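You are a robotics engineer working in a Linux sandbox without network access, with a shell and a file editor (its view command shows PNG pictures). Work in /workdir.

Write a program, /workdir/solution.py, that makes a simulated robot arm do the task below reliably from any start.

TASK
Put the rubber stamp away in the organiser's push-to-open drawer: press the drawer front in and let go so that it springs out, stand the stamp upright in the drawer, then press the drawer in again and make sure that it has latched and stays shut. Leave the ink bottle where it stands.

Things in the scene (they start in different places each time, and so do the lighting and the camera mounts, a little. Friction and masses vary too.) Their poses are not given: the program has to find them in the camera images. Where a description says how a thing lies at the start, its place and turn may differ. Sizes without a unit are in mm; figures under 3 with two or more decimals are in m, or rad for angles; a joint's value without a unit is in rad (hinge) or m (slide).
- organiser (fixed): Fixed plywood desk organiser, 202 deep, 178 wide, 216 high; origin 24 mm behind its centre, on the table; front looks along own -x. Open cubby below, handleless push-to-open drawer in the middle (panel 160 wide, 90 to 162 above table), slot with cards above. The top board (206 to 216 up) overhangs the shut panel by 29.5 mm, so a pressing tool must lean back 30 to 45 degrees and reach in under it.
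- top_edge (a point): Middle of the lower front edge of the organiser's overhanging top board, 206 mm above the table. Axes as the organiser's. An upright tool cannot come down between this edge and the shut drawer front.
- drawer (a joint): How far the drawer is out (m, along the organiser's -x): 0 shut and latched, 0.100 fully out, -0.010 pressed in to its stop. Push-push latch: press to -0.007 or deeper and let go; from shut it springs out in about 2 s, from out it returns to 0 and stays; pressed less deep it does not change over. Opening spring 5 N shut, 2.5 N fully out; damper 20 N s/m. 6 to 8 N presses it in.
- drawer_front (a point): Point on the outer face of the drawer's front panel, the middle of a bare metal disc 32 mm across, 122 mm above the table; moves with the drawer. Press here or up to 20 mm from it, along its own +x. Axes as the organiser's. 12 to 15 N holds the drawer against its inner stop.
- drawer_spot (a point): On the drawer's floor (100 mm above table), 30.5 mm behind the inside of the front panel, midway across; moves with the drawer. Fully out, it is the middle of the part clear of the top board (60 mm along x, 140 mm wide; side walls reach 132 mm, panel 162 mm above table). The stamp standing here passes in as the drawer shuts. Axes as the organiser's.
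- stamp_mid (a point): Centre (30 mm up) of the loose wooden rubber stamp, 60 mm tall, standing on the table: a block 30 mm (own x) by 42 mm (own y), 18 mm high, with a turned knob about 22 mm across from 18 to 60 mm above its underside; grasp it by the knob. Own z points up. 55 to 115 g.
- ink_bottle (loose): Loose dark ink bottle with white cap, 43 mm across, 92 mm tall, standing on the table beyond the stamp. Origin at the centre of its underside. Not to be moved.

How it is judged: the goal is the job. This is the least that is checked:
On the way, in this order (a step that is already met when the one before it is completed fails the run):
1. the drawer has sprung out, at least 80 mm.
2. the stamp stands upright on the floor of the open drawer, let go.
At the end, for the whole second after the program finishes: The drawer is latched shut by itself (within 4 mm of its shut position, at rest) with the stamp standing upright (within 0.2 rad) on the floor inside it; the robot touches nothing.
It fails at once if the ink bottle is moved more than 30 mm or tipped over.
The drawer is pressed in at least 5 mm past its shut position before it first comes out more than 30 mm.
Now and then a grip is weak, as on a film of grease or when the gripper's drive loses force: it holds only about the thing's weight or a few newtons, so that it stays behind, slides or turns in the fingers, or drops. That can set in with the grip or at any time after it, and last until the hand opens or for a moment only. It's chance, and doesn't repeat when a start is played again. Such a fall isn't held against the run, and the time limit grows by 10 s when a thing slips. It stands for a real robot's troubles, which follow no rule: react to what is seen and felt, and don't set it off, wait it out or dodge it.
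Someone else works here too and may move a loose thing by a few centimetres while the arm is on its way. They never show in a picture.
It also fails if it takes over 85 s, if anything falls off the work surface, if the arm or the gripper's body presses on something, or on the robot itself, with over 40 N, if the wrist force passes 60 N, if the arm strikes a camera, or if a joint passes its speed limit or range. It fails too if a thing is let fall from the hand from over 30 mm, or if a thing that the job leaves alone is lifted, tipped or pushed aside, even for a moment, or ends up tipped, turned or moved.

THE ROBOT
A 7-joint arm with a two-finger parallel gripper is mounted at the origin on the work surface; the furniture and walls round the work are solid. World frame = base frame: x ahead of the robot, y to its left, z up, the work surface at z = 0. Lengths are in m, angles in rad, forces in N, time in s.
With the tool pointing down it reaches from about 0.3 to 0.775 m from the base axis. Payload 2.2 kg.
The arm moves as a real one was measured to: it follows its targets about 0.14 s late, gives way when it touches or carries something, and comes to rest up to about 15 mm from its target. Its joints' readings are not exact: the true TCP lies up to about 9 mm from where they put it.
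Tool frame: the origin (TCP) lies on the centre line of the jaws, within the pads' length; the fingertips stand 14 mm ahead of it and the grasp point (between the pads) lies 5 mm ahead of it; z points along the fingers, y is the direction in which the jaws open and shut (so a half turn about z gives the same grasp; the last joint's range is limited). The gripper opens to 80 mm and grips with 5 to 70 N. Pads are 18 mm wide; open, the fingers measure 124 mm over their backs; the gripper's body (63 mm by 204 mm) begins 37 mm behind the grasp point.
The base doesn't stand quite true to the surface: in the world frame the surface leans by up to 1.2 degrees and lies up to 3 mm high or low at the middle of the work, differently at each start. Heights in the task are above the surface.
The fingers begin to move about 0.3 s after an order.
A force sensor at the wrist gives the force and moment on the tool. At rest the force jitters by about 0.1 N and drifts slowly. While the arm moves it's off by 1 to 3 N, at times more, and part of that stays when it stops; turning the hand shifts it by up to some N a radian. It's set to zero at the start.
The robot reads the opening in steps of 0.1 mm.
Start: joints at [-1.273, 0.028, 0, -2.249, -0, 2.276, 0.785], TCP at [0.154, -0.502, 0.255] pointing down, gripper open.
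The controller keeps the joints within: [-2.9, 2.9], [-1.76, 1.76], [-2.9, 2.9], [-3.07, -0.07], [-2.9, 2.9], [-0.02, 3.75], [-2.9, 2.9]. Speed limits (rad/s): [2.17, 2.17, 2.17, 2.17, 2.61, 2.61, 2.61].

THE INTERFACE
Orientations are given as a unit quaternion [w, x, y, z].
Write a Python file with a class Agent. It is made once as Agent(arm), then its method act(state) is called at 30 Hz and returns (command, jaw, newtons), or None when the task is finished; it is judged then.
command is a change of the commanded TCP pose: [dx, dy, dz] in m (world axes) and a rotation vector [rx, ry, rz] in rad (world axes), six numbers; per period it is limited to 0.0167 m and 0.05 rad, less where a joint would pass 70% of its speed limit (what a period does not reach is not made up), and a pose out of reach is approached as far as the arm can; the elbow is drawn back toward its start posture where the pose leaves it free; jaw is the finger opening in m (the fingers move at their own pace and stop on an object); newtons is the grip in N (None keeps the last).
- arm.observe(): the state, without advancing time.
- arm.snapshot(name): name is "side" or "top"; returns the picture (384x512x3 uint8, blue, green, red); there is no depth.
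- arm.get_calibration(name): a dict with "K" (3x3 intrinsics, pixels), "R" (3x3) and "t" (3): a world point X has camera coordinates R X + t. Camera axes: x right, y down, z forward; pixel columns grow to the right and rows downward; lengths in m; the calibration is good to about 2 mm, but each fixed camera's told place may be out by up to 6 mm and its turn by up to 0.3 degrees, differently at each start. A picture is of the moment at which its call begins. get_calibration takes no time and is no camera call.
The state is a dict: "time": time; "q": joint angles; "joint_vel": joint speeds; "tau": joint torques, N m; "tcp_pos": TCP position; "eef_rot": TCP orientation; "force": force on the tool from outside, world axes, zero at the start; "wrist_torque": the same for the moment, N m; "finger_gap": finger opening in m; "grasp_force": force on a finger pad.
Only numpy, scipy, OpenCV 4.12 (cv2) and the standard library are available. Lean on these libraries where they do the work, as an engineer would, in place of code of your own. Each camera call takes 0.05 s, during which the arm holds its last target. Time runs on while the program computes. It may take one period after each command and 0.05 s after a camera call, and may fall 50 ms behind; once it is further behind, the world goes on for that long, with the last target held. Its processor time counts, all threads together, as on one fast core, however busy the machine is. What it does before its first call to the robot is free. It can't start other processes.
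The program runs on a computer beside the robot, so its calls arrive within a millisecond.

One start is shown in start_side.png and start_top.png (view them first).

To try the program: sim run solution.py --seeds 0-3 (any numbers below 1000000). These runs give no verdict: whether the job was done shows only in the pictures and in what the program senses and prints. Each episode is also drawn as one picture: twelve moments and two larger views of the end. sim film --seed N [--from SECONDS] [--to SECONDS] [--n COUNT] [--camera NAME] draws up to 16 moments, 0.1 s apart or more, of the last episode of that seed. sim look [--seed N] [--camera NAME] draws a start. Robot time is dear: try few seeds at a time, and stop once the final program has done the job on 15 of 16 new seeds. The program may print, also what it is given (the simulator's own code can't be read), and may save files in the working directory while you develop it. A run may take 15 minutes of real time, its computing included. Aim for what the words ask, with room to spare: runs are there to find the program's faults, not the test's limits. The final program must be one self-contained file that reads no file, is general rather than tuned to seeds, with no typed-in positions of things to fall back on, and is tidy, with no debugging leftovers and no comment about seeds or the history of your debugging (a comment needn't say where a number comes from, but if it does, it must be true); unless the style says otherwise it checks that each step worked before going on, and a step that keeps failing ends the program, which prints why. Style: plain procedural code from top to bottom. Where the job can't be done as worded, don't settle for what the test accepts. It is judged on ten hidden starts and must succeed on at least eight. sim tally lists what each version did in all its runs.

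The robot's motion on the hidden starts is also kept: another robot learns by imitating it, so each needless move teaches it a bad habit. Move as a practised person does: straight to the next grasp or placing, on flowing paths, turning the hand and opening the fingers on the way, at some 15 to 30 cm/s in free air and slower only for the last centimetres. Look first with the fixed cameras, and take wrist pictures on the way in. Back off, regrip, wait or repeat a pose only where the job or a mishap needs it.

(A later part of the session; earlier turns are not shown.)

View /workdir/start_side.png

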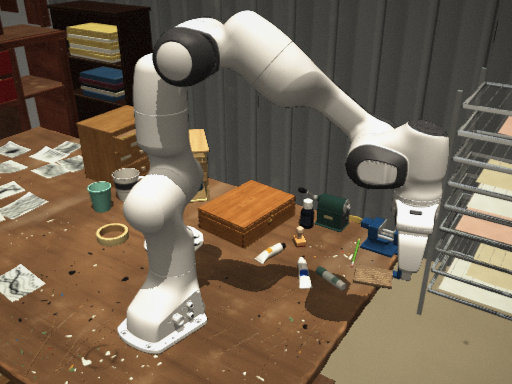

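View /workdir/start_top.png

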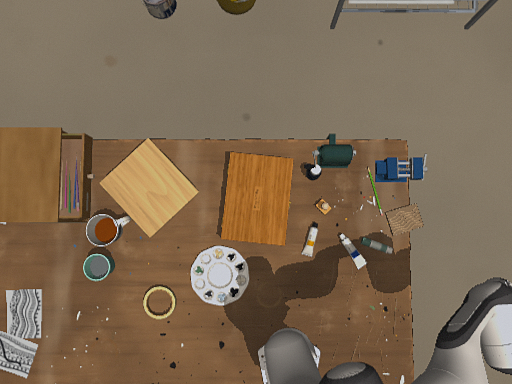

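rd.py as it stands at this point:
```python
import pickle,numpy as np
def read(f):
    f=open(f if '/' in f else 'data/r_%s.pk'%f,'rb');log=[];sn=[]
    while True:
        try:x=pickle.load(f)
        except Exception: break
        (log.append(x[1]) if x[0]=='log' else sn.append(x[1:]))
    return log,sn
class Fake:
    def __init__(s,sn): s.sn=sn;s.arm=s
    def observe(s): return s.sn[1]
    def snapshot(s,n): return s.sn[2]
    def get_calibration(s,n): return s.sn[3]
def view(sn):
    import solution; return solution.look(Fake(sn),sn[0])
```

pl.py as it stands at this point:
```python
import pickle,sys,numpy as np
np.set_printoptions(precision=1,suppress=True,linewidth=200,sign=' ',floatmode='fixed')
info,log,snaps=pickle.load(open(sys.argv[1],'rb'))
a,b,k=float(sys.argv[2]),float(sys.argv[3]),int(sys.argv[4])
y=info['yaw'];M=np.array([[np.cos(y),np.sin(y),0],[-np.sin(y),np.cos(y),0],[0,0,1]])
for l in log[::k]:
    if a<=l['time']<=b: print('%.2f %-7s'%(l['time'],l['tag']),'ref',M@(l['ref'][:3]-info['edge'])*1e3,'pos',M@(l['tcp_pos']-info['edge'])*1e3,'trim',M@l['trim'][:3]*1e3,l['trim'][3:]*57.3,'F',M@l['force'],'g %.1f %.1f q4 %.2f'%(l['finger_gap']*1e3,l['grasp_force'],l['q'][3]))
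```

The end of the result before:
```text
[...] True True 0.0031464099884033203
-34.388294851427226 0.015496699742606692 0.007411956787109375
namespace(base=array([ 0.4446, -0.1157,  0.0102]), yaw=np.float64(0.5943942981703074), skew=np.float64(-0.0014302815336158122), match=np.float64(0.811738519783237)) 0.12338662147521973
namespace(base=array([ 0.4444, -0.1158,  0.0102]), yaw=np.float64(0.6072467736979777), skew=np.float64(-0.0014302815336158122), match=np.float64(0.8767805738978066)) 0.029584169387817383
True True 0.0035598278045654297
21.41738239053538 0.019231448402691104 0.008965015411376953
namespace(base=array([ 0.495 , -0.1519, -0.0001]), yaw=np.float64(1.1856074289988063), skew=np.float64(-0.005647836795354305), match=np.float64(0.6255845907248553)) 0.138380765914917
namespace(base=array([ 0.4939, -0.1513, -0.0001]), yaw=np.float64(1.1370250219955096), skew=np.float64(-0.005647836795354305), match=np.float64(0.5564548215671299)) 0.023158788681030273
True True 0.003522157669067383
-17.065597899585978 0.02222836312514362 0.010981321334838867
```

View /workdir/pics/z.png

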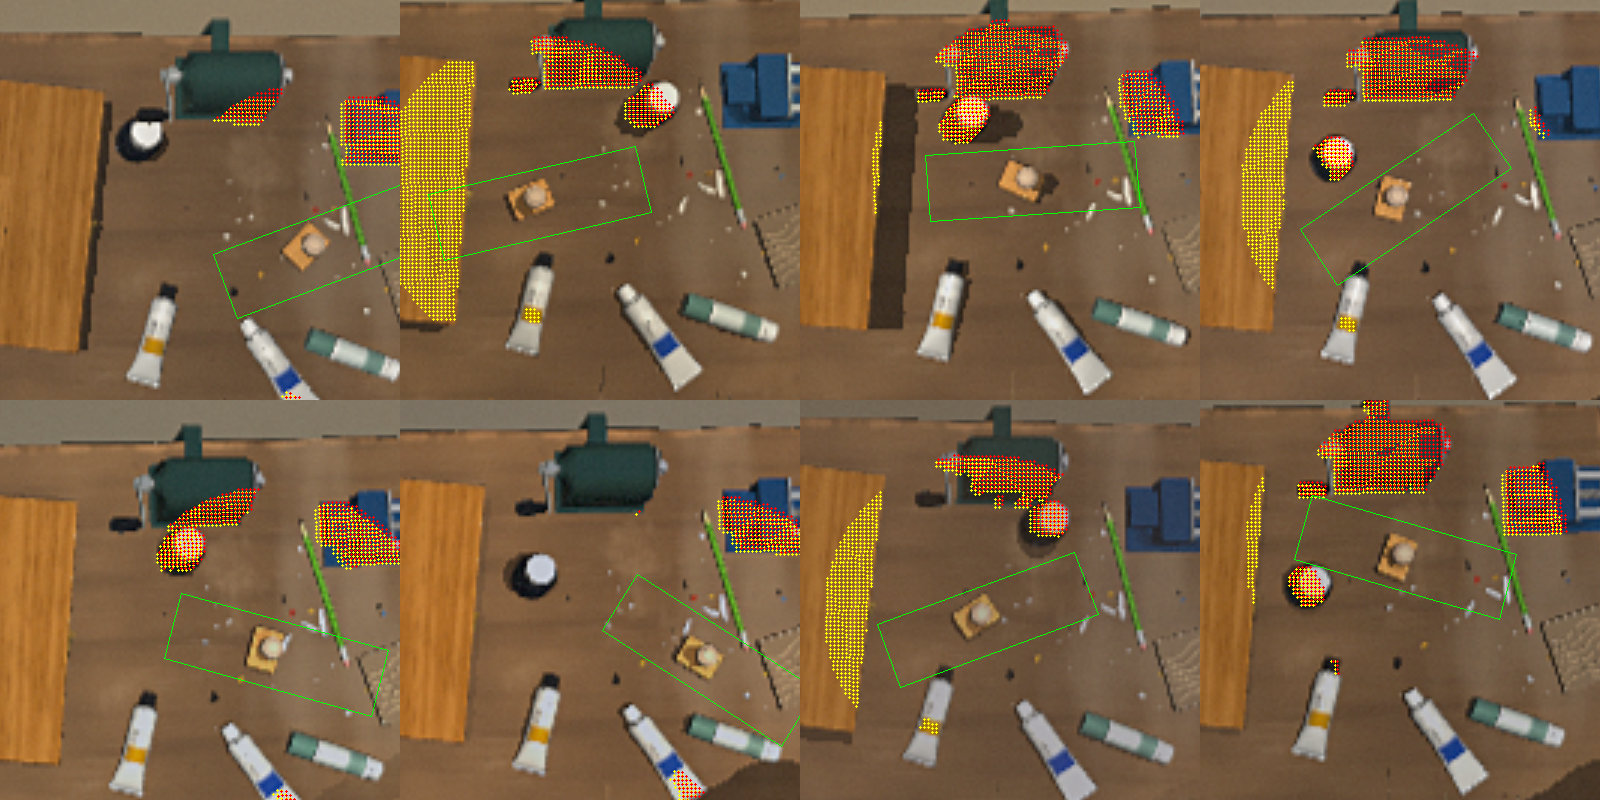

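```bash
cd /workdir; cat solution.py wrap.py > dev.py; sim run dev.py --seeds 0-1
```

```text
seed 0: ran (21.27 s, 0.15 s of it while the program computed)
  peaks (forces smoothed over 0.04 s; joint_speed as a share of its limit): {'wrist_N': 15.39, 'joint_speed': 0.66}
  printed:
    log /workdir/data/r_182622.pk
    namespace(edge=array([0.4693, 0.2525, 0.    ]), yaw=np.float64(0.6980903552218083), inward=array([0.7661, 0.6428, 0.    ]), eye_error=array([0., 0., 0.])) namespace(base=array([ 0.4334, -0.2261, -0.0091]), yaw=np.float64(0.8114423995492908), skew=np.float64(-0.007156468055222164), match=np.float64(0.8505358556824409))
    eye [ 0.0038 -0.0023  0.0001]
    press True 0.037 14.229230723096965
    there True True
    yaw 0.3568580507701385 0.022697521368183874
    eye [ 0.0019 -0.0055 -0.0063] True
    gap 0.021156 [ 0.0032 -0.001  -0.0018]
    floor True [0.0012 0.0035 0.0001]
    namespace(base=array([0.4491, 0.2388, 0.1   ]), yaw=np.float64(1.2042947324040285), skew=np.float64(0.0), match=np.float64(0.750836905429223))
    press True 0.039 12.589533896642903
seed 1: ran (21.02 s, 0.14 s of it while the program computed)
  peaks (forces smoothed over 0.04 s; joint_speed as a share of its limit): {'wrist_N': 16.77, 'joint_speed': 0.66}
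  printed:
    log /workdir/data/r_194961.pk
    namespace(edge=array([0.4706, 0.3131, 0.    ]), yaw=np.float64(0.9314941207931241), inward=array([0.5966, 0.8025, 0.    ]), eye_error=array([0., 0., 0.])) namespace(base=array([ 0.4421, -0.0617, -0.0034]), yaw=np.float64(0.3812451970271238), skew=np.float64(0.013187001205171817), match=np.float64(0.7642207044681347))
    eye [-0.0023  0.0033 -0.0002]
    press True 0.0397 14.37687428910929
    there True True
    yaw 0.21041951940923925 0.01835158851166692
    eye [-0.0024  0.0019 -0.0019] True
    gap 0.021033000000000003 [ 0.0027 -0.0012 -0.0013]
    floor True [ 0.0009  0.0011 -0.0046]
    namespace(base=array([0.4556, 0.2907, 0.1   ]), yaw=np.float64(1.0627951904342787), skew=np.float64(0.0), match=np.float64(0.8392430852627527))
    press True 0.0397 16.168399444523395
seed 0 drawn, picture: /workdir/pics/film_12_0.png
seed 1 drawn, picture: /workdir/pics/film_12_1.png
2 run
```

View /workdir/pics/film_12_1.png

```bash
cd /workdir; cat > pl.py <<'E'
import sys,numpy as np
from rd import *
np.set_printoptions(precision=1,suppress=True,linewidth=200,sign=' ',floatmode='fixed')
log,snaps=read(sys.argv[1]);info=log[-1]['info']
a,b,k=float(sys.argv[2]),float(sys.argv[3]),int(sys.argv[4])
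y=info['yaw'];M=np.array([[np.cos(y),np.sin(y),0],[-np.sin(y),np.cos(y),0],[0,0,1]])
T=np.array([l['time'] for l in log]);Rf=np.array([l['ref'] for l in log]);VM=np.array([2.17]*4+[2.61]*3)
f=lambda v,n=4:' '.join('%*.0f'%(n,x) for x in v)
for i in range(1,len(log),k):
    l=log[i];due=np.array([np.interp(l['time']-.14,T,c) for c in Rf.T])
    if a<=l['time']<=b: print('%.2f %-7s'%(l['time'],l['tag'][:20]),'p',f(M@(l['tcp_pos']-info['edge'])*1e3),'e',f(M@(due[:3]-l['tcp_pos'])*1e3,3),'tr',f(M@l['trim'][:3]*1e3,3),f(l['trim'][3:]*57.3,2),'v%3.0f'%(100*np.linalg.norm(l['tcp_pos']-log[i-1]['tcp_pos'])/(T[i]-T[i-1])),'F',M@l['force'],'g %.1f %.1f q5 %.1f jv %.2f'%(l['finger_gap']*1e3,l['grasp_force'],l['q'][4],np.abs(l['joint_vel']/VM).max()))
E
python3 pl.py 182622 0 30 4
```

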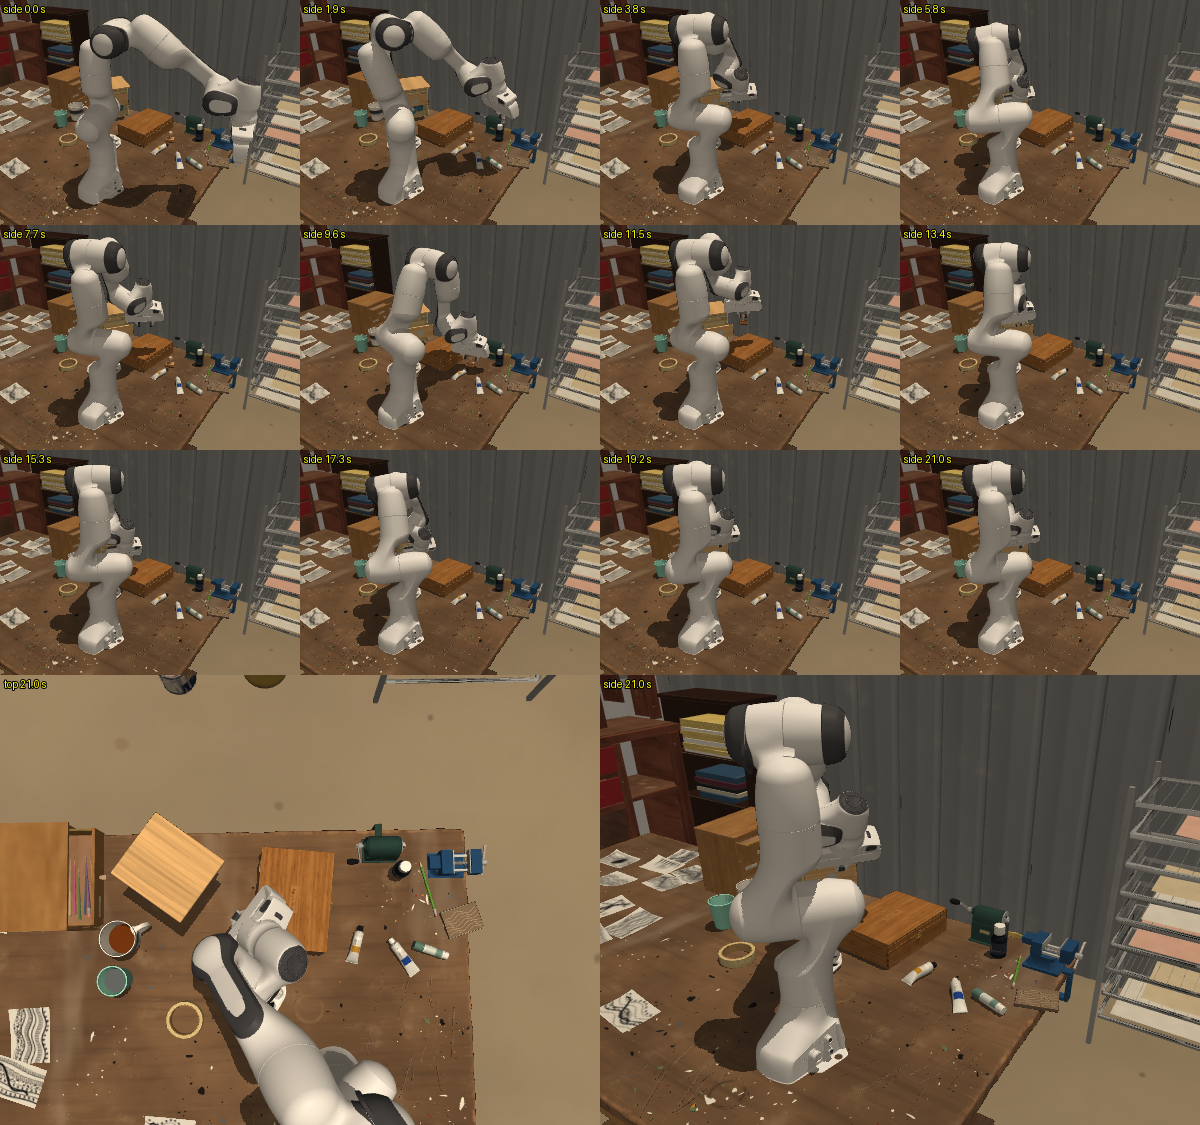

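```text
0.28 approach p -726 -375  255 e   2   0  -0 tr   0   0  -0 -0 -0  0 v  0 F [-0.1 -0.1  0.1] g 80.4 0.0 q5 0.0 jv 0.00
0.42 approach p -725 -376  255 e   2   0   0 tr   1   0   0 -0 -0  0 v  2 F [-0.9  0.3  0.2] g 80.4 0.0 q5 -0.0 jv 0.02
0.55 approach p -718 -378  253 e   4   3   2 tr   2   1   0 -0 -0  0 v  9 F [-0.9  0.3 -0.6] g 80.4 0.0 q5 0.0 jv 0.06
0.68 approach p -700 -381  250 e   6   7   5 tr   4   2   2 -0 -0  1 v 16 F [-1.9  0.9 -0.0] g 71.2 0.0 q5 -0.0 jv 0.12
0.82 approach p -672 -382  249 e   6   8   5 tr   6   5   4 -1 -0  1 v 24 F [-2.1  0.7  0.1] g 58.2 0.0 q5 0.0 jv 0.20
0.95 approach p -637 -379  252 e   1   7   3 tr   7   8   5 -1 -0  1 v 27 F [-1.3 -0.1 -0.8] g 44.9 0.0 q5 0.0 jv 0.22
1.08 approach p -603 -373  254 e  -2   4  -0 tr   6   9   5 -1 -1  1 v 25 F [ 0.2  1.4  0.4] g 31.5 0.0 q5 0.0 jv 0.21
1.22 approach p -572 -366  254 e  -1   1  -1 tr   6  10   5 -1 -1  1 v 23 F [ 0.1  0.5 -0.9] g 18.2 0.0 q5 0.1 jv 0.18
1.35 approach p -543 -361  253 e  -0  -0  -0 tr   6  10   5 -1 -1  1 v 23 F [-1.0  1.7 -1.6] g 4.8 0.0 q5 0.1 jv 0.18
1.48 approach p -512 -356  251 e  -0  -0   1 tr   6  10   5 -1 -1  2 v 24 F [-0.8  0.8  0.1] g 0.5 0.0 q5 0.1 jv 0.20
1.62 approach p -481 -350  249 e  -1   0   1 tr   5  10   5 -1 -1  2 v 24 F [-1.2  1.5  0.1] g 0.5 0.0 q5 0.2 jv 0.22
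1.75 approach p -451 -342  248 e  -1   0   0 tr   5  10   5 -1 -1  2 v 23 F [-1.2  1.3 -0.9] g 0.5 0.0 q5 0.2 jv 0.24
1.88 approach p -421 -333  247 e  -1  -0  -0 tr   4  10   5 -1 -1  2 v 23 F [-1.7  0.3 -0.8] g 0.5 0.0 q5 0.2 jv 0.25
2.02 approach p -391 -323  245 e  -2  -1  -0 tr   4  10   5 -1 -1  2 v 24 F [-2.0  0.5 -0.5] g 0.5 0.0 q5 0.3 jv 0.27
2.15 approach p -362 -311  242 e  -2  -1  -0 tr   3  10   5 -1 -1  2 v 23 F [-2.2  1.5 -1.1] g 0.5 0.0 q5 0.4 jv 0.31
2.28 approach p -335 -298  240 e  -2  -1  -1 tr   2   9   5 -1 -1  2 v 23 F [-1.4  0.8 -0.4] g 0.5 0.0 q5 0.4 jv 0.35
2.42 approach p -309 -282  238 e  -1  -1  -2 tr   2   9   5 -1 -1  2 v 23 F [-2.3  0.5 -0.9] g 0.5 0.0 q5 0.5 jv 0.39
2.55 approach p -283 -265  236 e  -0  -2  -4 tr   2   8   4 -1 -1  2 v 24 F [-2.8  0.5 -0.9] g 0.5 0.0 q5 0.6 jv 0.43
2.68 approach p -259 -245  233 e   0  -4  -6 tr   2   7   2 -1 -1  2 v 24 F [-2.9  0.6 -1.5] g 0.5 0.0 q5 0.7 jv 0.47
2.82 approach p -236 -224  228 e   2  -5  -5 tr   2   6  -0 -1 -1  2 v 24 F [-2.4  0.1 -0.8] g 0.5 0.0 q5 0.9 jv 0.50
2.95 approach p -216 -201  219 e   5  -6  -2 tr   4   4  -1 -1 -1  2 v 23 F [-2.8  0.2 -0.9] g 0.5 0.0 q5 1.1 jv 0.54
3.08 approach p -197 -180  212 e   4  -6  -1 tr   5   2  -1 -1 -1  1 v 21 F [-2.0  0.8 -0.6] g 0.5 0.0 q5 1.3 jv 0.53
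3.22 approach p -178 -162  206 e   3  -2  -1 tr   6   0  -2 -1 -1  1 v 19 F [-4.0 -0.6 -0.5] g 0.5 0.0 q5 1.5 jv 0.53
3.40 approach p -157 -139  197 e   4   3  -1 tr   8   2  -2 -1 -1  1 v 19 F [-4.4 -1.0 -0.4] g 0.5 0.0 q5 1.7 jv 0.47
3.53 approach p -140 -116  189 e   2   1  -1 tr   9   2  -3 -1 -1  1 v 23 F [-3.0 -0.8 -2.4] g 0.5 0.0 q5 1.8 jv 0.45
3.67 approach p -123  -90  180 e   3   1  -3 tr  10   2  -3 -1 -0  1 v 25 F [-3.9 -0.3 -1.5] g 0.5 0.0 q5 2.0 jv 0.45
3.80 approach p -104  -63  168 e   1   1  -4 tr  10   3  -5 -1 -0  1 v 26 F [-3.3 -0.9 -0.5] g 0.5 0.0 q5 2.1 jv 0.44
3.93 approach p  -87  -37  153 e   1   1  -4 tr  10   3  -6 -1 -0  1 v 26 F [-3.7  0.5 -2.2] g 0.5 0.0 q5 2.3 jv 0.40
4.07 approach p  -69  -12  137 e   1   1  -3 tr  11   3  -7 -1 -0  1 v 26 F [-4.4 -0.4 -0.5] g 0.5 0.0 q5 2.4 jv 0.29
4.20 approach p  -47    5  123 e   5  -3  -2 tr  12   3  -8 -1 -0  1 v 22 F [-4.0 -0.3 -1.5] g 0.5 0.0 q5 2.5 jv 0.26
4.33 approach p  -21    9  116 e   1  -6   2 tr  13   1  -8 -1 -0  1 v 19 F [-3.0  0.5 -1.8] g 0.5 0.0 q5 2.5 jv 0.26
4.47 press   p   -3    5  113 e  -6  -2   6 tr  13  -0  -6 -1 -0  0 v 10 F [-2.2 -0.2 -2.4] g 0.5 0.0 q5 2.5 jv 0.14
4.60 press   p    3    2  112 e  -8   2   6 tr  13   0  -4 -0 -0 -0 v  4 F [-3.1 -0.7 -1.9] g 0.5 0.0 q5 2.5 jv 0.08
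4.73 press   p    8    2  115 e  -7   1   3 tr  13   1  -3 -0  0 -0 v  3 F [-5.3 -1.3 -3.4] g 0.5 1.3 q5 2.5 jv 0.09
4.87 press   p    8    2  115 e  -2   1   3 tr  13   1  -2 -0  0 -0 v  1 F [-8.1 -1.0 -1.6] g 0.5 2.3 q5 2.5 jv 0.08
5.00 press   p    9    2  115 e   2   1   3 tr  13   1  -0  0  0 -0 v  1 F [-9.3 -1.0 -2.2] g 0.5 2.8 q5 2.5 jv 0.08
5.13 press   p   12    2  115 e   5   1   3 tr  13   2   1  0 -0  0 v  2 F [-10.0  -0.9  -3.0] g 0.5 2.9 q5 2.4 jv 0.07
5.27 press   p   16    2  115 e   6   1   3 tr  13   2   2  0 -0  0 v  3 F [-9.7 -1.7 -3.0] g 0.5 3.0 q5 2.4 jv 0.07
5.40 press   p   19    2  115 e   8   1   4 tr  13   3   3  1 -0  0 v  1 F [-16.3  -0.1   1.4] g 0.5 6.5 q5 2.4 jv 0.07
5.53 press   p   19    2  115 e  12   1   3 tr  13   3   4  1 -0  0 v  0 F [-16.2  -0.4  -1.1] g 0.5 6.3 q5 2.4 jv 0.06
5.77 fetch   p   19    2  115 e  11   1   3 tr  13   4   5  1 -1  0 v  0 F [-16.5  -0.5  -1.5] g 0.5 6.5 q5 2.4 jv 0.03
5.90 fetch   p   19    2  115 e   9   1   3 tr  13   4   6  2 -1  0 v  0 F [-14.6  -0.4  -1.0] g 0.5 5.5 q5 2.4 jv 0.04
6.03 fetch   p   18    2  115 e  -2   1   5 tr  13   4   8  2 -1  1 v  1 F [-7.9 -0.4 -1.1] g 0.5 2.4 q5 2.4 jv 0.07
6.17 fetch   p   11    2  115 e -16   2   9 tr  10   5  10  2 -1  1 v 10 F [-5.1 -0.5 -4.3] g 0.5 1.2 q5 2.4 jv 0.15
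6.30 fetch   p  -10    0  126 e -20   3  17 tr   3   6  15  2 -1  1 v 23 F [-5.6 -0.1 -4.3] g 0.5 0.3 q5 2.4 jv 0.34
6.43 fetch   p  -33   -4  157 e -17   6  12 tr  -3   7  20  2 -1  0 v 32 F [-5.5 -0.2 -2.8] g 1.6 0.4 q5 2.2 jv 0.62
6.57 fetch   p  -50   -6  190 e -12   2  -8 tr  -7   9  19  2 -1  0 v 24 F [-5.0 -0.4  0.2] g 12.9 0.0 q5 2.0 jv 0.60
6.70 fetch   p  -66   -8  205 e  -6  -3 -14 tr -10   8  15  1 -0  0 v 13 F [-3.3 -1.1  0.6] g 26.1 0.0 q5 1.8 jv 0.51
6.83 fetch   p  -80  -14  203 e  -1  -7  -7 tr -11   6  12  1  0  0 v 12 F [-4.1 -0.3 -0.8] g 39.5 0.0 q5 1.6 jv 0.56
6.97 fetch   p  -90  -26  200 e  -2  -5   1 tr -12   4  11  1  0 -0 v 13 F [-3.7  0.1 -1.4] g 52.5 0.0 q5 1.4 jv 0.58
7.10 fetch   p -100  -43  203 e  -4  -1   2 tr -13   3  12  1  0 -0 v 16 F [-3.0 -0.2 -0.6] g 55.8 0.0 q5 1.2 jv 0.55
7.23 fetch   p -115  -60  207 e  -4   0   1 tr -14   3  12  1  0 -0 v 18 F [-2.7  1.0 -1.3] g 56.0 0.0 q5 1.0 jv 0.52
7.37 fetch   p -135  -82  211 e  -3  -2  -1 tr -15   3  12  1  0 -0 v 25 F [-2.8  0.1 -0.6] g 56.0 0.0 q5 0.9 jv 0.45
7.50 fetch   p -161 -109  214 e   0  -1  -3 tr -15   2  11  1  0 -1 v 29 F [-3.9  0.3 -0.5] g 56.0 0.0 q5 0.7 jv 0.41
7.63 fetch   p -186 -137  214 e   4  -1  -4 tr -15   2  10  0  0 -1 v 27 F [-4.0 -0.2 -0.8] g 56.0 0.0 q5 0.6 jv 0.34
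7.77 fetch   p -209 -161  211 e   5  -5  -3 tr -13   1   9  0  0 -1 v 24 F [-3.9  0.6 -0.7] g 56.0 0.0 q5 0.5 jv 0.25
7.90 fetch   p -232 -183  210 e   6 -10  -6 tr -11  -2   8  0  1 -1 v 24 F [-3.3  1.2  0.0] g 56.0 0.0 q5 0.5 jv 0.20
8.03 fetch   p -251 -210  208 e   5 -11  -9 tr  -9  -5   5 -0  1 -1 v 25 F [-4.2  0.0 -0.7] g 56.0 0.0 q5 0.4 jv 0.16
8.17 fetch   p -270 -239  200 e   2  -9 -10 tr  -8  -9   2 -0  1 -0 v 27 F [-4.5  0.9  0.2] g 56.0 0.0 q5 0.4 jv 0.25
8.35 fetch   p -296 -277  182 e   0  -7  -7 tr  -8 -11  -1 -1  1 -0 v 24 F [-5.2 -0.4  0.2] g 56.0 0.0 q5 0.4 jv 0.27
8.48 descend p -312 -300  167 e   2  -3  -4 tr  -7 -13  -3 -0  1 -0 v 25 F [-4.1  0.2  0.6] g 56.0 0.0 q5 0.4 jv 0.30
8.67 descend p -333 -327  142 e   2  -3  -8 tr  -7 -14  -5 -0  1 -0 v 22 F [-4.3 -0.5 -0.8] g 56.0 0.0 q5 0.5 jv 0.30
8.80 descend p -342 -342  120 e   5   2  -5 tr  -6 -14  -7 -0  1 -0 v 20 F [-4.2 -1.0 -0.4] g 56.0 0.0 q5 0.6 jv 0.29
8.93 descend p -341 -345   95 e   6   7   0 tr  -3 -12  -8 -0  1 -0 v 19 F [-5.1  0.5 -0.2] g 56.0 0.0 q5 0.7 jv 0.25
9.07 descend p -335 -341   72 e   1   3   3 tr  -2 -10  -7 -0  1  0 v 16 F [-4.0  0.5 -0.9] g 56.0 0.0 q5 0.7 jv 0.24
9.20 descend p -333 -338   58 e  -1   0   7 tr  -3 -10  -5 -0  0 -0 v  8 F [-3.5  0.2 -1.5] g 56.0 0.0 q5 0.8 jv 0.15
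9.33 descend p -334 -340   53 e   0   2   7 tr  -3 -10  -3 -0 -0 -0 v  3 F [-3.4  0.1 -0.9] g 56.0 0.0 q5 0.8 jv 0.13
9.47 close   p -335 -341   52 e   1   3   2 tr  -3  -9  -1 -0 -0 -0 v  1 F [-4.0 -0.0 -0.3] g 56.0 0.0 q5 0.8 jv 0.11
9.60 close   p -335 -341   51 e   1   3   0 tr  -2  -8  -2 -0 -0 -0 v  1 F [-3.6 -0.2 -0.0] g 56.0 0.0 q5 0.8 jv 0.07
9.83 close   p -333 -340   49 e  -1   2   2 tr  -2  -7  -1 -0 -0 -0 v  0 F [-3.7  0.3 -0.4] g 49.8 0.0 q5 0.8 jv 0.02
9.97 close   p -332 -340   49 e  -2   3   2 tr  -3  -6  -0 -0 -0 -0 v  0 F [-3.9  0.4 -0.6] g 37.0 0.0 q5 0.8 jv 0.03
10.10 close   p -332 -340   49 e  -2   3   2 tr  -4  -5   0 -0 -0  0 v  0 F [-3.3  0.8  0.3] g 23.7 0.3 q5 0.8 jv 0.03
10.23 carry   p -333 -341   49 e  -1   3   2 tr  -4  -4   1 -0 -0 -0 v  1 F [-3.7  0.6 -0.9] g 20.9 30.0 q5 0.8 jv 0.05
10.37 carry   p -333 -342   50 e  -1   5   7 tr  -4  -3   2 -0 -0 -0 v  1 F [-4.2  0.2 -1.8] g 20.9 30.0 q5 0.7 jv 0.12
10.50 carry   p -332 -345   58 e  -2   7  16 tr  -5  -1   7 -0 -0 -0 v 10 F [-3.5  0.1 -2.1] g 20.9 30.0 q5 0.7 jv 0.23
10.63 carry   p -332 -348   83 e  -1  11  18 tr  -5   3  13 -0 -0 -0 v 25 F [-4.1 -1.8 -2.6] g 20.9 30.0 q5 0.6 jv 0.34
10.77 carry   p -328 -347  126 e  -1  14  10 tr  -6   7  17 -0 -0 -1 v 35 F [-5.8 -1.1 -0.5] g 20.9 30.0 q5 0.5 jv 0.46
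10.90 carry   p -315 -332  168 e   1  12  -3 tr  -5  11  18 -0 -0 -0 v 35 F [-4.5 -2.1  0.4] g 20.9 30.0 q5 0.4 jv 0.43
11.03 carry   p -293 -305  194 e   3   5 -11 tr  -5  14  15 -0 -0 -0 v 32 F [-4.5 -1.0  1.0] g 20.9 30.0 q5 0.3 jv 0.26
11.17 carry   p -266 -276  201 e   1  -3  -7 tr  -4  14  12 -0  0 -0 v 29 F [-4.3  2.0 -1.0] g 20.9 30.0 q5 0.3 jv 0.18
11.30 carry   p -240 -252  204 e   1  -5  -1 tr  -4  12  11 -0  0 -0 v 26 F [-4.8  0.2 -0.8] g 20.9 30.0 q5 0.3 jv 0.15
11.43 carry   p -215 -231  208 e   2  -3   3 tr  -3  11  12 -1  0 -0 v 25 F [-4.3 -1.0 -2.7] g 20.9 30.0 q5 0.3 jv 0.15
11.57 carry   p -190 -208  214 e   3  -2   3 tr  -2  10  13 -1  0 -0 v 26 F [-4.5  0.3 -1.3] g 20.9 30.0 q5 0.3 jv 0.16
11.70 carry   p -165 -183  222 e   3  -3   0 tr  -1   9  13 -1  0 -0 v 28 F [-5.0 -0.5 -0.4] g 20.9 30.0 q5 0.3 jv 0.17
11.83 carry   p -139 -159  229 e   3  -3  -1 tr  -0   8  13 -1  0 -0 v 27 F [-4.8 -0.3 -1.1] g 20.9 30.0 q5 0.3 jv 0.17
11.97 carry   p -115 -134  236 e   4  -3  -3 tr   1   7  12 -1  0 -0 v 26 F [-4.0 -0.9 -1.6] g 20.9 30.0 q5 0.3 jv 0.17
12.10 carry   p  -93 -108  243 e   6  -3  -6 tr   3   6  10 -1  0 -0 v 26 F [-4.1 -0.5 -1.4] g 20.9 30.0 q5 0.2 jv 0.18
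12.23 carry   p  -71  -81  247 e   5  -2  -6 tr   5   6   8 -0  0 -0 v 27 F [-4.0 -0.4 -0.4] g 20.9 30.0 q5 0.2 jv 0.20
12.37 carry   p  -51  -52  248 e   3  -0  -4 tr   6   5   7 -0  0 -0 v 27 F [-3.3 -0.3 -1.8] g 20.9 30.0 q5 0.2 jv 0.22
12.50 carry   p  -36  -20  245 e  -0   1  -2 tr   6   6   6 -0  0 -0 v 27 F [-3.1  0.9 -0.4] g 20.9 30.0 q5 0.2 jv 0.25
12.63 carry   p  -27    6  233 e  -4  -3 -13 tr   5   6   3 -0  0 -0 v 20 F [-3.4  2.2  1.3] g 20.9 30.0 q5 0.1 jv 0.21
12.77 carry   p  -27   13  205 e  -5  -9 -13 tr   4   3  -2 -0  0 -0 v 24 F [-4.5  1.4 -0.5] g 20.9 30.0 q5 0.1 jv 0.25
12.90 lower   p  -30    6  175 e  -1  -2   1 tr   3   1  -3 -0  0 -0 v 20 F [-4.8 -0.4 -3.3] g 20.9 30.0 q5 0.1 jv 0.21
13.03 lower   p  -31    1  160 e   0   3  10 tr   3   2  -3 -0  0 -0 v  7 F [-4.4 -1.3 -1.7] g 20.9 30.0 q5 0.1 jv 0.08
13.17 lower   p  -30    2  156 e  -1   2   9 tr   3   3  -3 -0 -0 -0 v  3 F [-4.2 -0.4 -0.9] g 20.9 30.0 q5 0.0 jv 0.08
13.30 lower   p  -28    6  155 e  -3  -1   4 tr   2   3  -3 -0 -0 -0 v  2 F [-4.0 -0.4 -1.2] g 20.9 30.0 q5 0.0 jv 0.07
13.43 release p  -27    6  154 e  -4  -2   0 tr   1   2  -3 -0 -0 -0 v  1 F [-5.4  1.6  4.1] g 20.9 30.0 q5 0.0 jv 0.05
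13.57 release p  -27    6  154 e  -4  -2  -1 tr  -1   1  -3 -0 -0 -0 v  0 F [-6.2  2.3  5.9] g 20.9 30.0 q5 0.0 jv 0.03
13.70 release p  -27    6  154 e  -4  -2  -1 tr  -2   1  -3 -0 -0 -1 v  0 F [-3.7  0.5  0.0] g 22.1 0.2 q5 0.0 jv 0.03
13.83 release p  -30    4  151 e  -1   0   1 tr  -3   0  -3 -0 -0 -1 v  3 F [-4.8  0.2 -0.1] g 33.3 0.3 q5 0.0 jv 0.03
13.97 round   p  -32    2  149 e   1   2   3 tr  -3   1  -2 -0 -0 -0 v  1 F [-4.8 -0.3 -0.4] g 43.8 0.0 q5 0.0 jv 0.02
14.10 round   p  -31    3  150 e   0   1   9 tr  -3   1   0 -0 -0 -0 v  1 F [-4.2 -0.0 -0.6] g 44.9 0.0 q5 0.0 jv 0.03
14.23 round   p  -31    4  158 e  -2   1  17 tr  -3   2   5 -0 -0 -0 v 10 F [-4.2  0.1 -2.4] g 45.0 0.0 q5 0.1 jv 0.15
14.37 round   p  -32    2  183 e  -7   2  17 tr  -4   2  11 -0 -0 -0 v 23 F [-3.8 -0.1 -1.4] g 45.0 0.0 q5 0.1 jv 0.31
14.50 round   p  -42    1  214 e -18   4   1 tr  -9   3  14 -0 -0  0 v 24 F [-1.6 -0.3  1.9] g 45.0 0.0 q5 0.2 jv 0.39
14.63 round   p  -69    2  227 e -16   2 -10 tr -15   4  11 -0 -1  0 v 25 F [-3.7 -0.8  1.2] g 38.9 0.0 q5 0.2 jv 0.43
14.77 round   p -102    4  216 e  -4   0 -10 tr -18   4   8 -0 -1  0 v 27 F [-4.3  0.0  1.6] g 26.0 0.0 q5 0.4 jv 0.50
14.90 round   p -128    5  195 e   9  -1  -7 tr -17   4   5 -0 -1  0 v 22 F [-6.6 -0.4 -2.4] g 12.7 0.0 q5 0.6 jv 0.60
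15.03 round   p -137    7  183 e  16  -3  -5 tr -12   3   3 -0 -1  0 v  7 F [-4.7 -0.5 -1.0] g 1.5 0.0 q5 0.8 jv 0.62
15.17 round   p -138    9  175 e  14  -5  -4 tr  -7   2   2 -0 -1  0 v  6 F [-4.4  0.4 -0.9] g 0.5 0.0 q5 1.0 jv 0.61
15.30 round   p -135    8  168 e  11  -5  -3 tr  -3   0   1 -1 -1  0 v  6 F [-4.2 -0.2 -1.1] g 0.5 0.0 q5 1.2 jv 0.61
15.43 round   p -131    6  162 e   7  -2  -2 tr   0  -1  -0 -1 -1  0 v  5 F [-3.7 -0.6 -1.0] g 0.5 0.0 q5 1.4 jv 0.57
15.57 round   p -130    4  155 e   5  -0  -2 tr   2  -1  -1 -1 -1  0 v  5 F [-3.8 -1.0 -0.7] g 0.5 0.0 q5 1.6 jv 0.53
15.70 round   p -128    6  147 e   3  -3  -2 tr   3  -2  -1 -1 -0  0 v  7 F [-3.8 -0.4 -0.7] g 0.5 0.0 q5 1.8 jv 0.51
15.83 round   p -126    8  138 e   2  -5  -2 tr   4  -3  -2 -1 -0  0 v  8 F [-3.5 -0.3 -0.7] g 0.5 0.0 q5 1.9 jv 0.51
15.97 push    p -121    8  128 e   3  -4  -3 tr   5  -5  -3 -1 -1  0 v  9 F [-4.0  0.3 -1.8] g 0.5 0.0 q5 2.1 jv 0.36
16.15 push    p -110    2  119 e   3   1   3 tr   5  -5  -3 -1 -1  0 v  7 F [-3.9 -1.0 -2.0] g 0.5 0.0 q5 2.2 jv 0.10
16.28 push    p -100    3  119 e   2   1   3 tr   5  -4  -2 -0 -1 -0 v  9 F [-4.1 -0.7 -1.5] g 0.5 0.0 q5 2.2 jv 0.09
16.42 push    p  -89    4  121 e   3  -0   1 tr   5  -4  -1 -0 -1 -0 v  5 F [-7.6 -0.7 -1.4] g 0.5 1.7 q5 2.2 jv 0.07
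16.55 push    p  -82    4  120 e   7  -0   1 tr   5  -4  -1 -0 -1 -0 v  6 F [-8.1 -0.4 -0.6] g 0.5 2.1 q5 2.2 jv 0.08
16.68 push    p  -73    4  120 e   9  -0   1 tr   5  -4  -1  0 -1 -0 v  7 F [-8.9  0.2 -0.2] g 0.5 2.3 q5 2.3 jv 0.07
16.82 push    p  -63    4  119 e  10  -1   1 tr   5  -5  -0  0 -1 -0 v  8 F [-8.4 -0.1 -0.0] g 0.5 2.5 q5 2.3 jv 0.08
16.95 push    p  -53    4  119 e  11  -1   1 tr   5  -5  -0  0 -1 -0 v  8 F [-9.4 -0.2 -0.4] g 0.5 2.7 q5 2.3 jv 0.08
17.08 push    p  -42    4  119 e  12  -1   1 tr   5  -5   0  0 -1 -0 v  8 F [-9.7  0.0  0.7] g 0.5 3.0 q5 2.3 jv 0.08
17.22 push    p  -32    4  119 e  12  -1   1 tr   5  -5   0  0 -1 -0 v  8 F [-10.1   0.6  -0.3] g 0.5 3.2 q5 2.4 jv 0.08
17.35 push    p  -21    4  118 e  13  -1   1 tr   5  -6   1  0 -1 -0 v  8 F [-10.7   0.9  -0.3] g 0.5 3.5 q5 2.4 jv 0.08
17.48 push    p  -11    5  118 e  14  -1   1 tr   5  -6   1  0 -2 -0 v  8 F [-10.3   1.2  -0.3] g 0.5 3.7 q5 2.4 jv 0.08
17.62 push    p   -2    5  118 e  13  -1   1 tr   5  -6   1  1 -2 -0 v  6 F [-10.1   2.8   0.2] g 0.5 3.6 q5 2.4 jv 0.06
17.75 push    p    4    4  118 e  12  -1   1 tr   5  -7   1  1 -2 -0 v  4 F [-10.7   3.3  -0.0] g 0.5 3.5 q5 2.4 jv 0.05
17.88 push    p    9    5  118 e  12  -1   1 tr   5  -7   1  1 -1 -1 v  4 F [-10.1   3.1  -0.5] g 0.5 3.4 q5 2.4 jv 0.05
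18.02 push    p   15    5  118 e  12  -1   1 tr   5  -8   2  1 -1 -1 v  5 F [-10.4   3.3  -0.8] g 0.5 3.3 q5 2.4 jv 0.06
18.15 push    p   19    5  117 e  13  -1   1 tr   5  -8   2  1 -1 -1 v  1 F [-18.2   4.3   5.5] g 0.5 7.4 q5 2.4 jv 0.06
18.28 push    p   19    5  118 e  16  -2   1 tr   5  -9   2  1 -1 -1 v  0 F [-16.4   4.0   3.0] g 0.5 6.5 q5 2.4 jv 0.02
18.42 leave   p   19    5  118 e  16  -1   1 tr   5  -9   3  1 -1 -1 v  0 F [-16.6   4.7   3.2] g 0.5 6.5 q5 2.4 jv 0.00
18.55 leave   p   19    5  117 e  10  -1   1 tr   5 -10   3  1 -1 -1 v  0 F [-13.9   5.1   4.5] g 0.5 5.2 q5 2.4 jv 0.00
18.68 leave   p   17    4  117 e  -5  -0   4 tr   5 -10   4  1 -1 -1 v  3 F [-6.2  3.5  0.2] g 0.5 1.8 q5 2.4 jv 0.05
18.82 leave   p    3   -1  118 e -17   4  14 tr   0  -9   7  1 -1 -0 v 16 F [-1.5  1.5 -2.9] g 0.5 0.0 q5 2.4 jv 0.17
18.95 leave   p  -24   -9  132 e -18  13  18 tr  -6  -6  13  1 -1 -0 v 28 F [-2.5 -0.2 -3.5] g 0.5 0.0 q5 2.3 jv 0.43
19.08 leave   p  -54  -11  163 e -14  14  10 tr -11  -1  17  2 -1  0 v 34 F [-4.9 -0.5 -2.6] g 0.5 0.0 q5 2.2 jv 0.59
19.22 leave   p  -77   -5  195 e  -7   9  -6 tr -15   3  17  2 -0  0 v 26 F [-4.7  0.4  1.4] g 0.5 0.0 q5 2.0 jv 0.55
19.35 leave   p  -93    1  210 e   1   2 -12 tr -15   4  14  2  0  0 v 13 F [-4.7 -0.5 -1.2] g 0.5 0.0 q5 1.8 jv 0.50
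19.48 leave   p -103    5  212 e   4  -2  -6 tr -14   4  11  1  0  0 v  6 F [-4.4 -0.4 -1.0] g 0.5 0.0 q5 1.6 jv 0.35
19.62 leave   p -105    8  210 e   6  -5  -3 tr -12   3   9  1  0  0 v  2 F [-3.6  0.0 -1.4] g 0.5 0.0 q5 1.6 jv 0.06
19.75 leave   p -106    8  210 e   6  -4  -4 tr -10   1   8  0  0 -0 v  2 F [-4.0 -0.1 -1.3] g 0.5 0.0 q5 1.6 jv 0.05
19.88 leave   p -106    6  211 e   7  -2  -4 tr  -8   0   7  0  0 -0 v  1 F [-4.0 -0.4 -1.2] g 0.5 0.0 q5 1.6 jv 0.05
```

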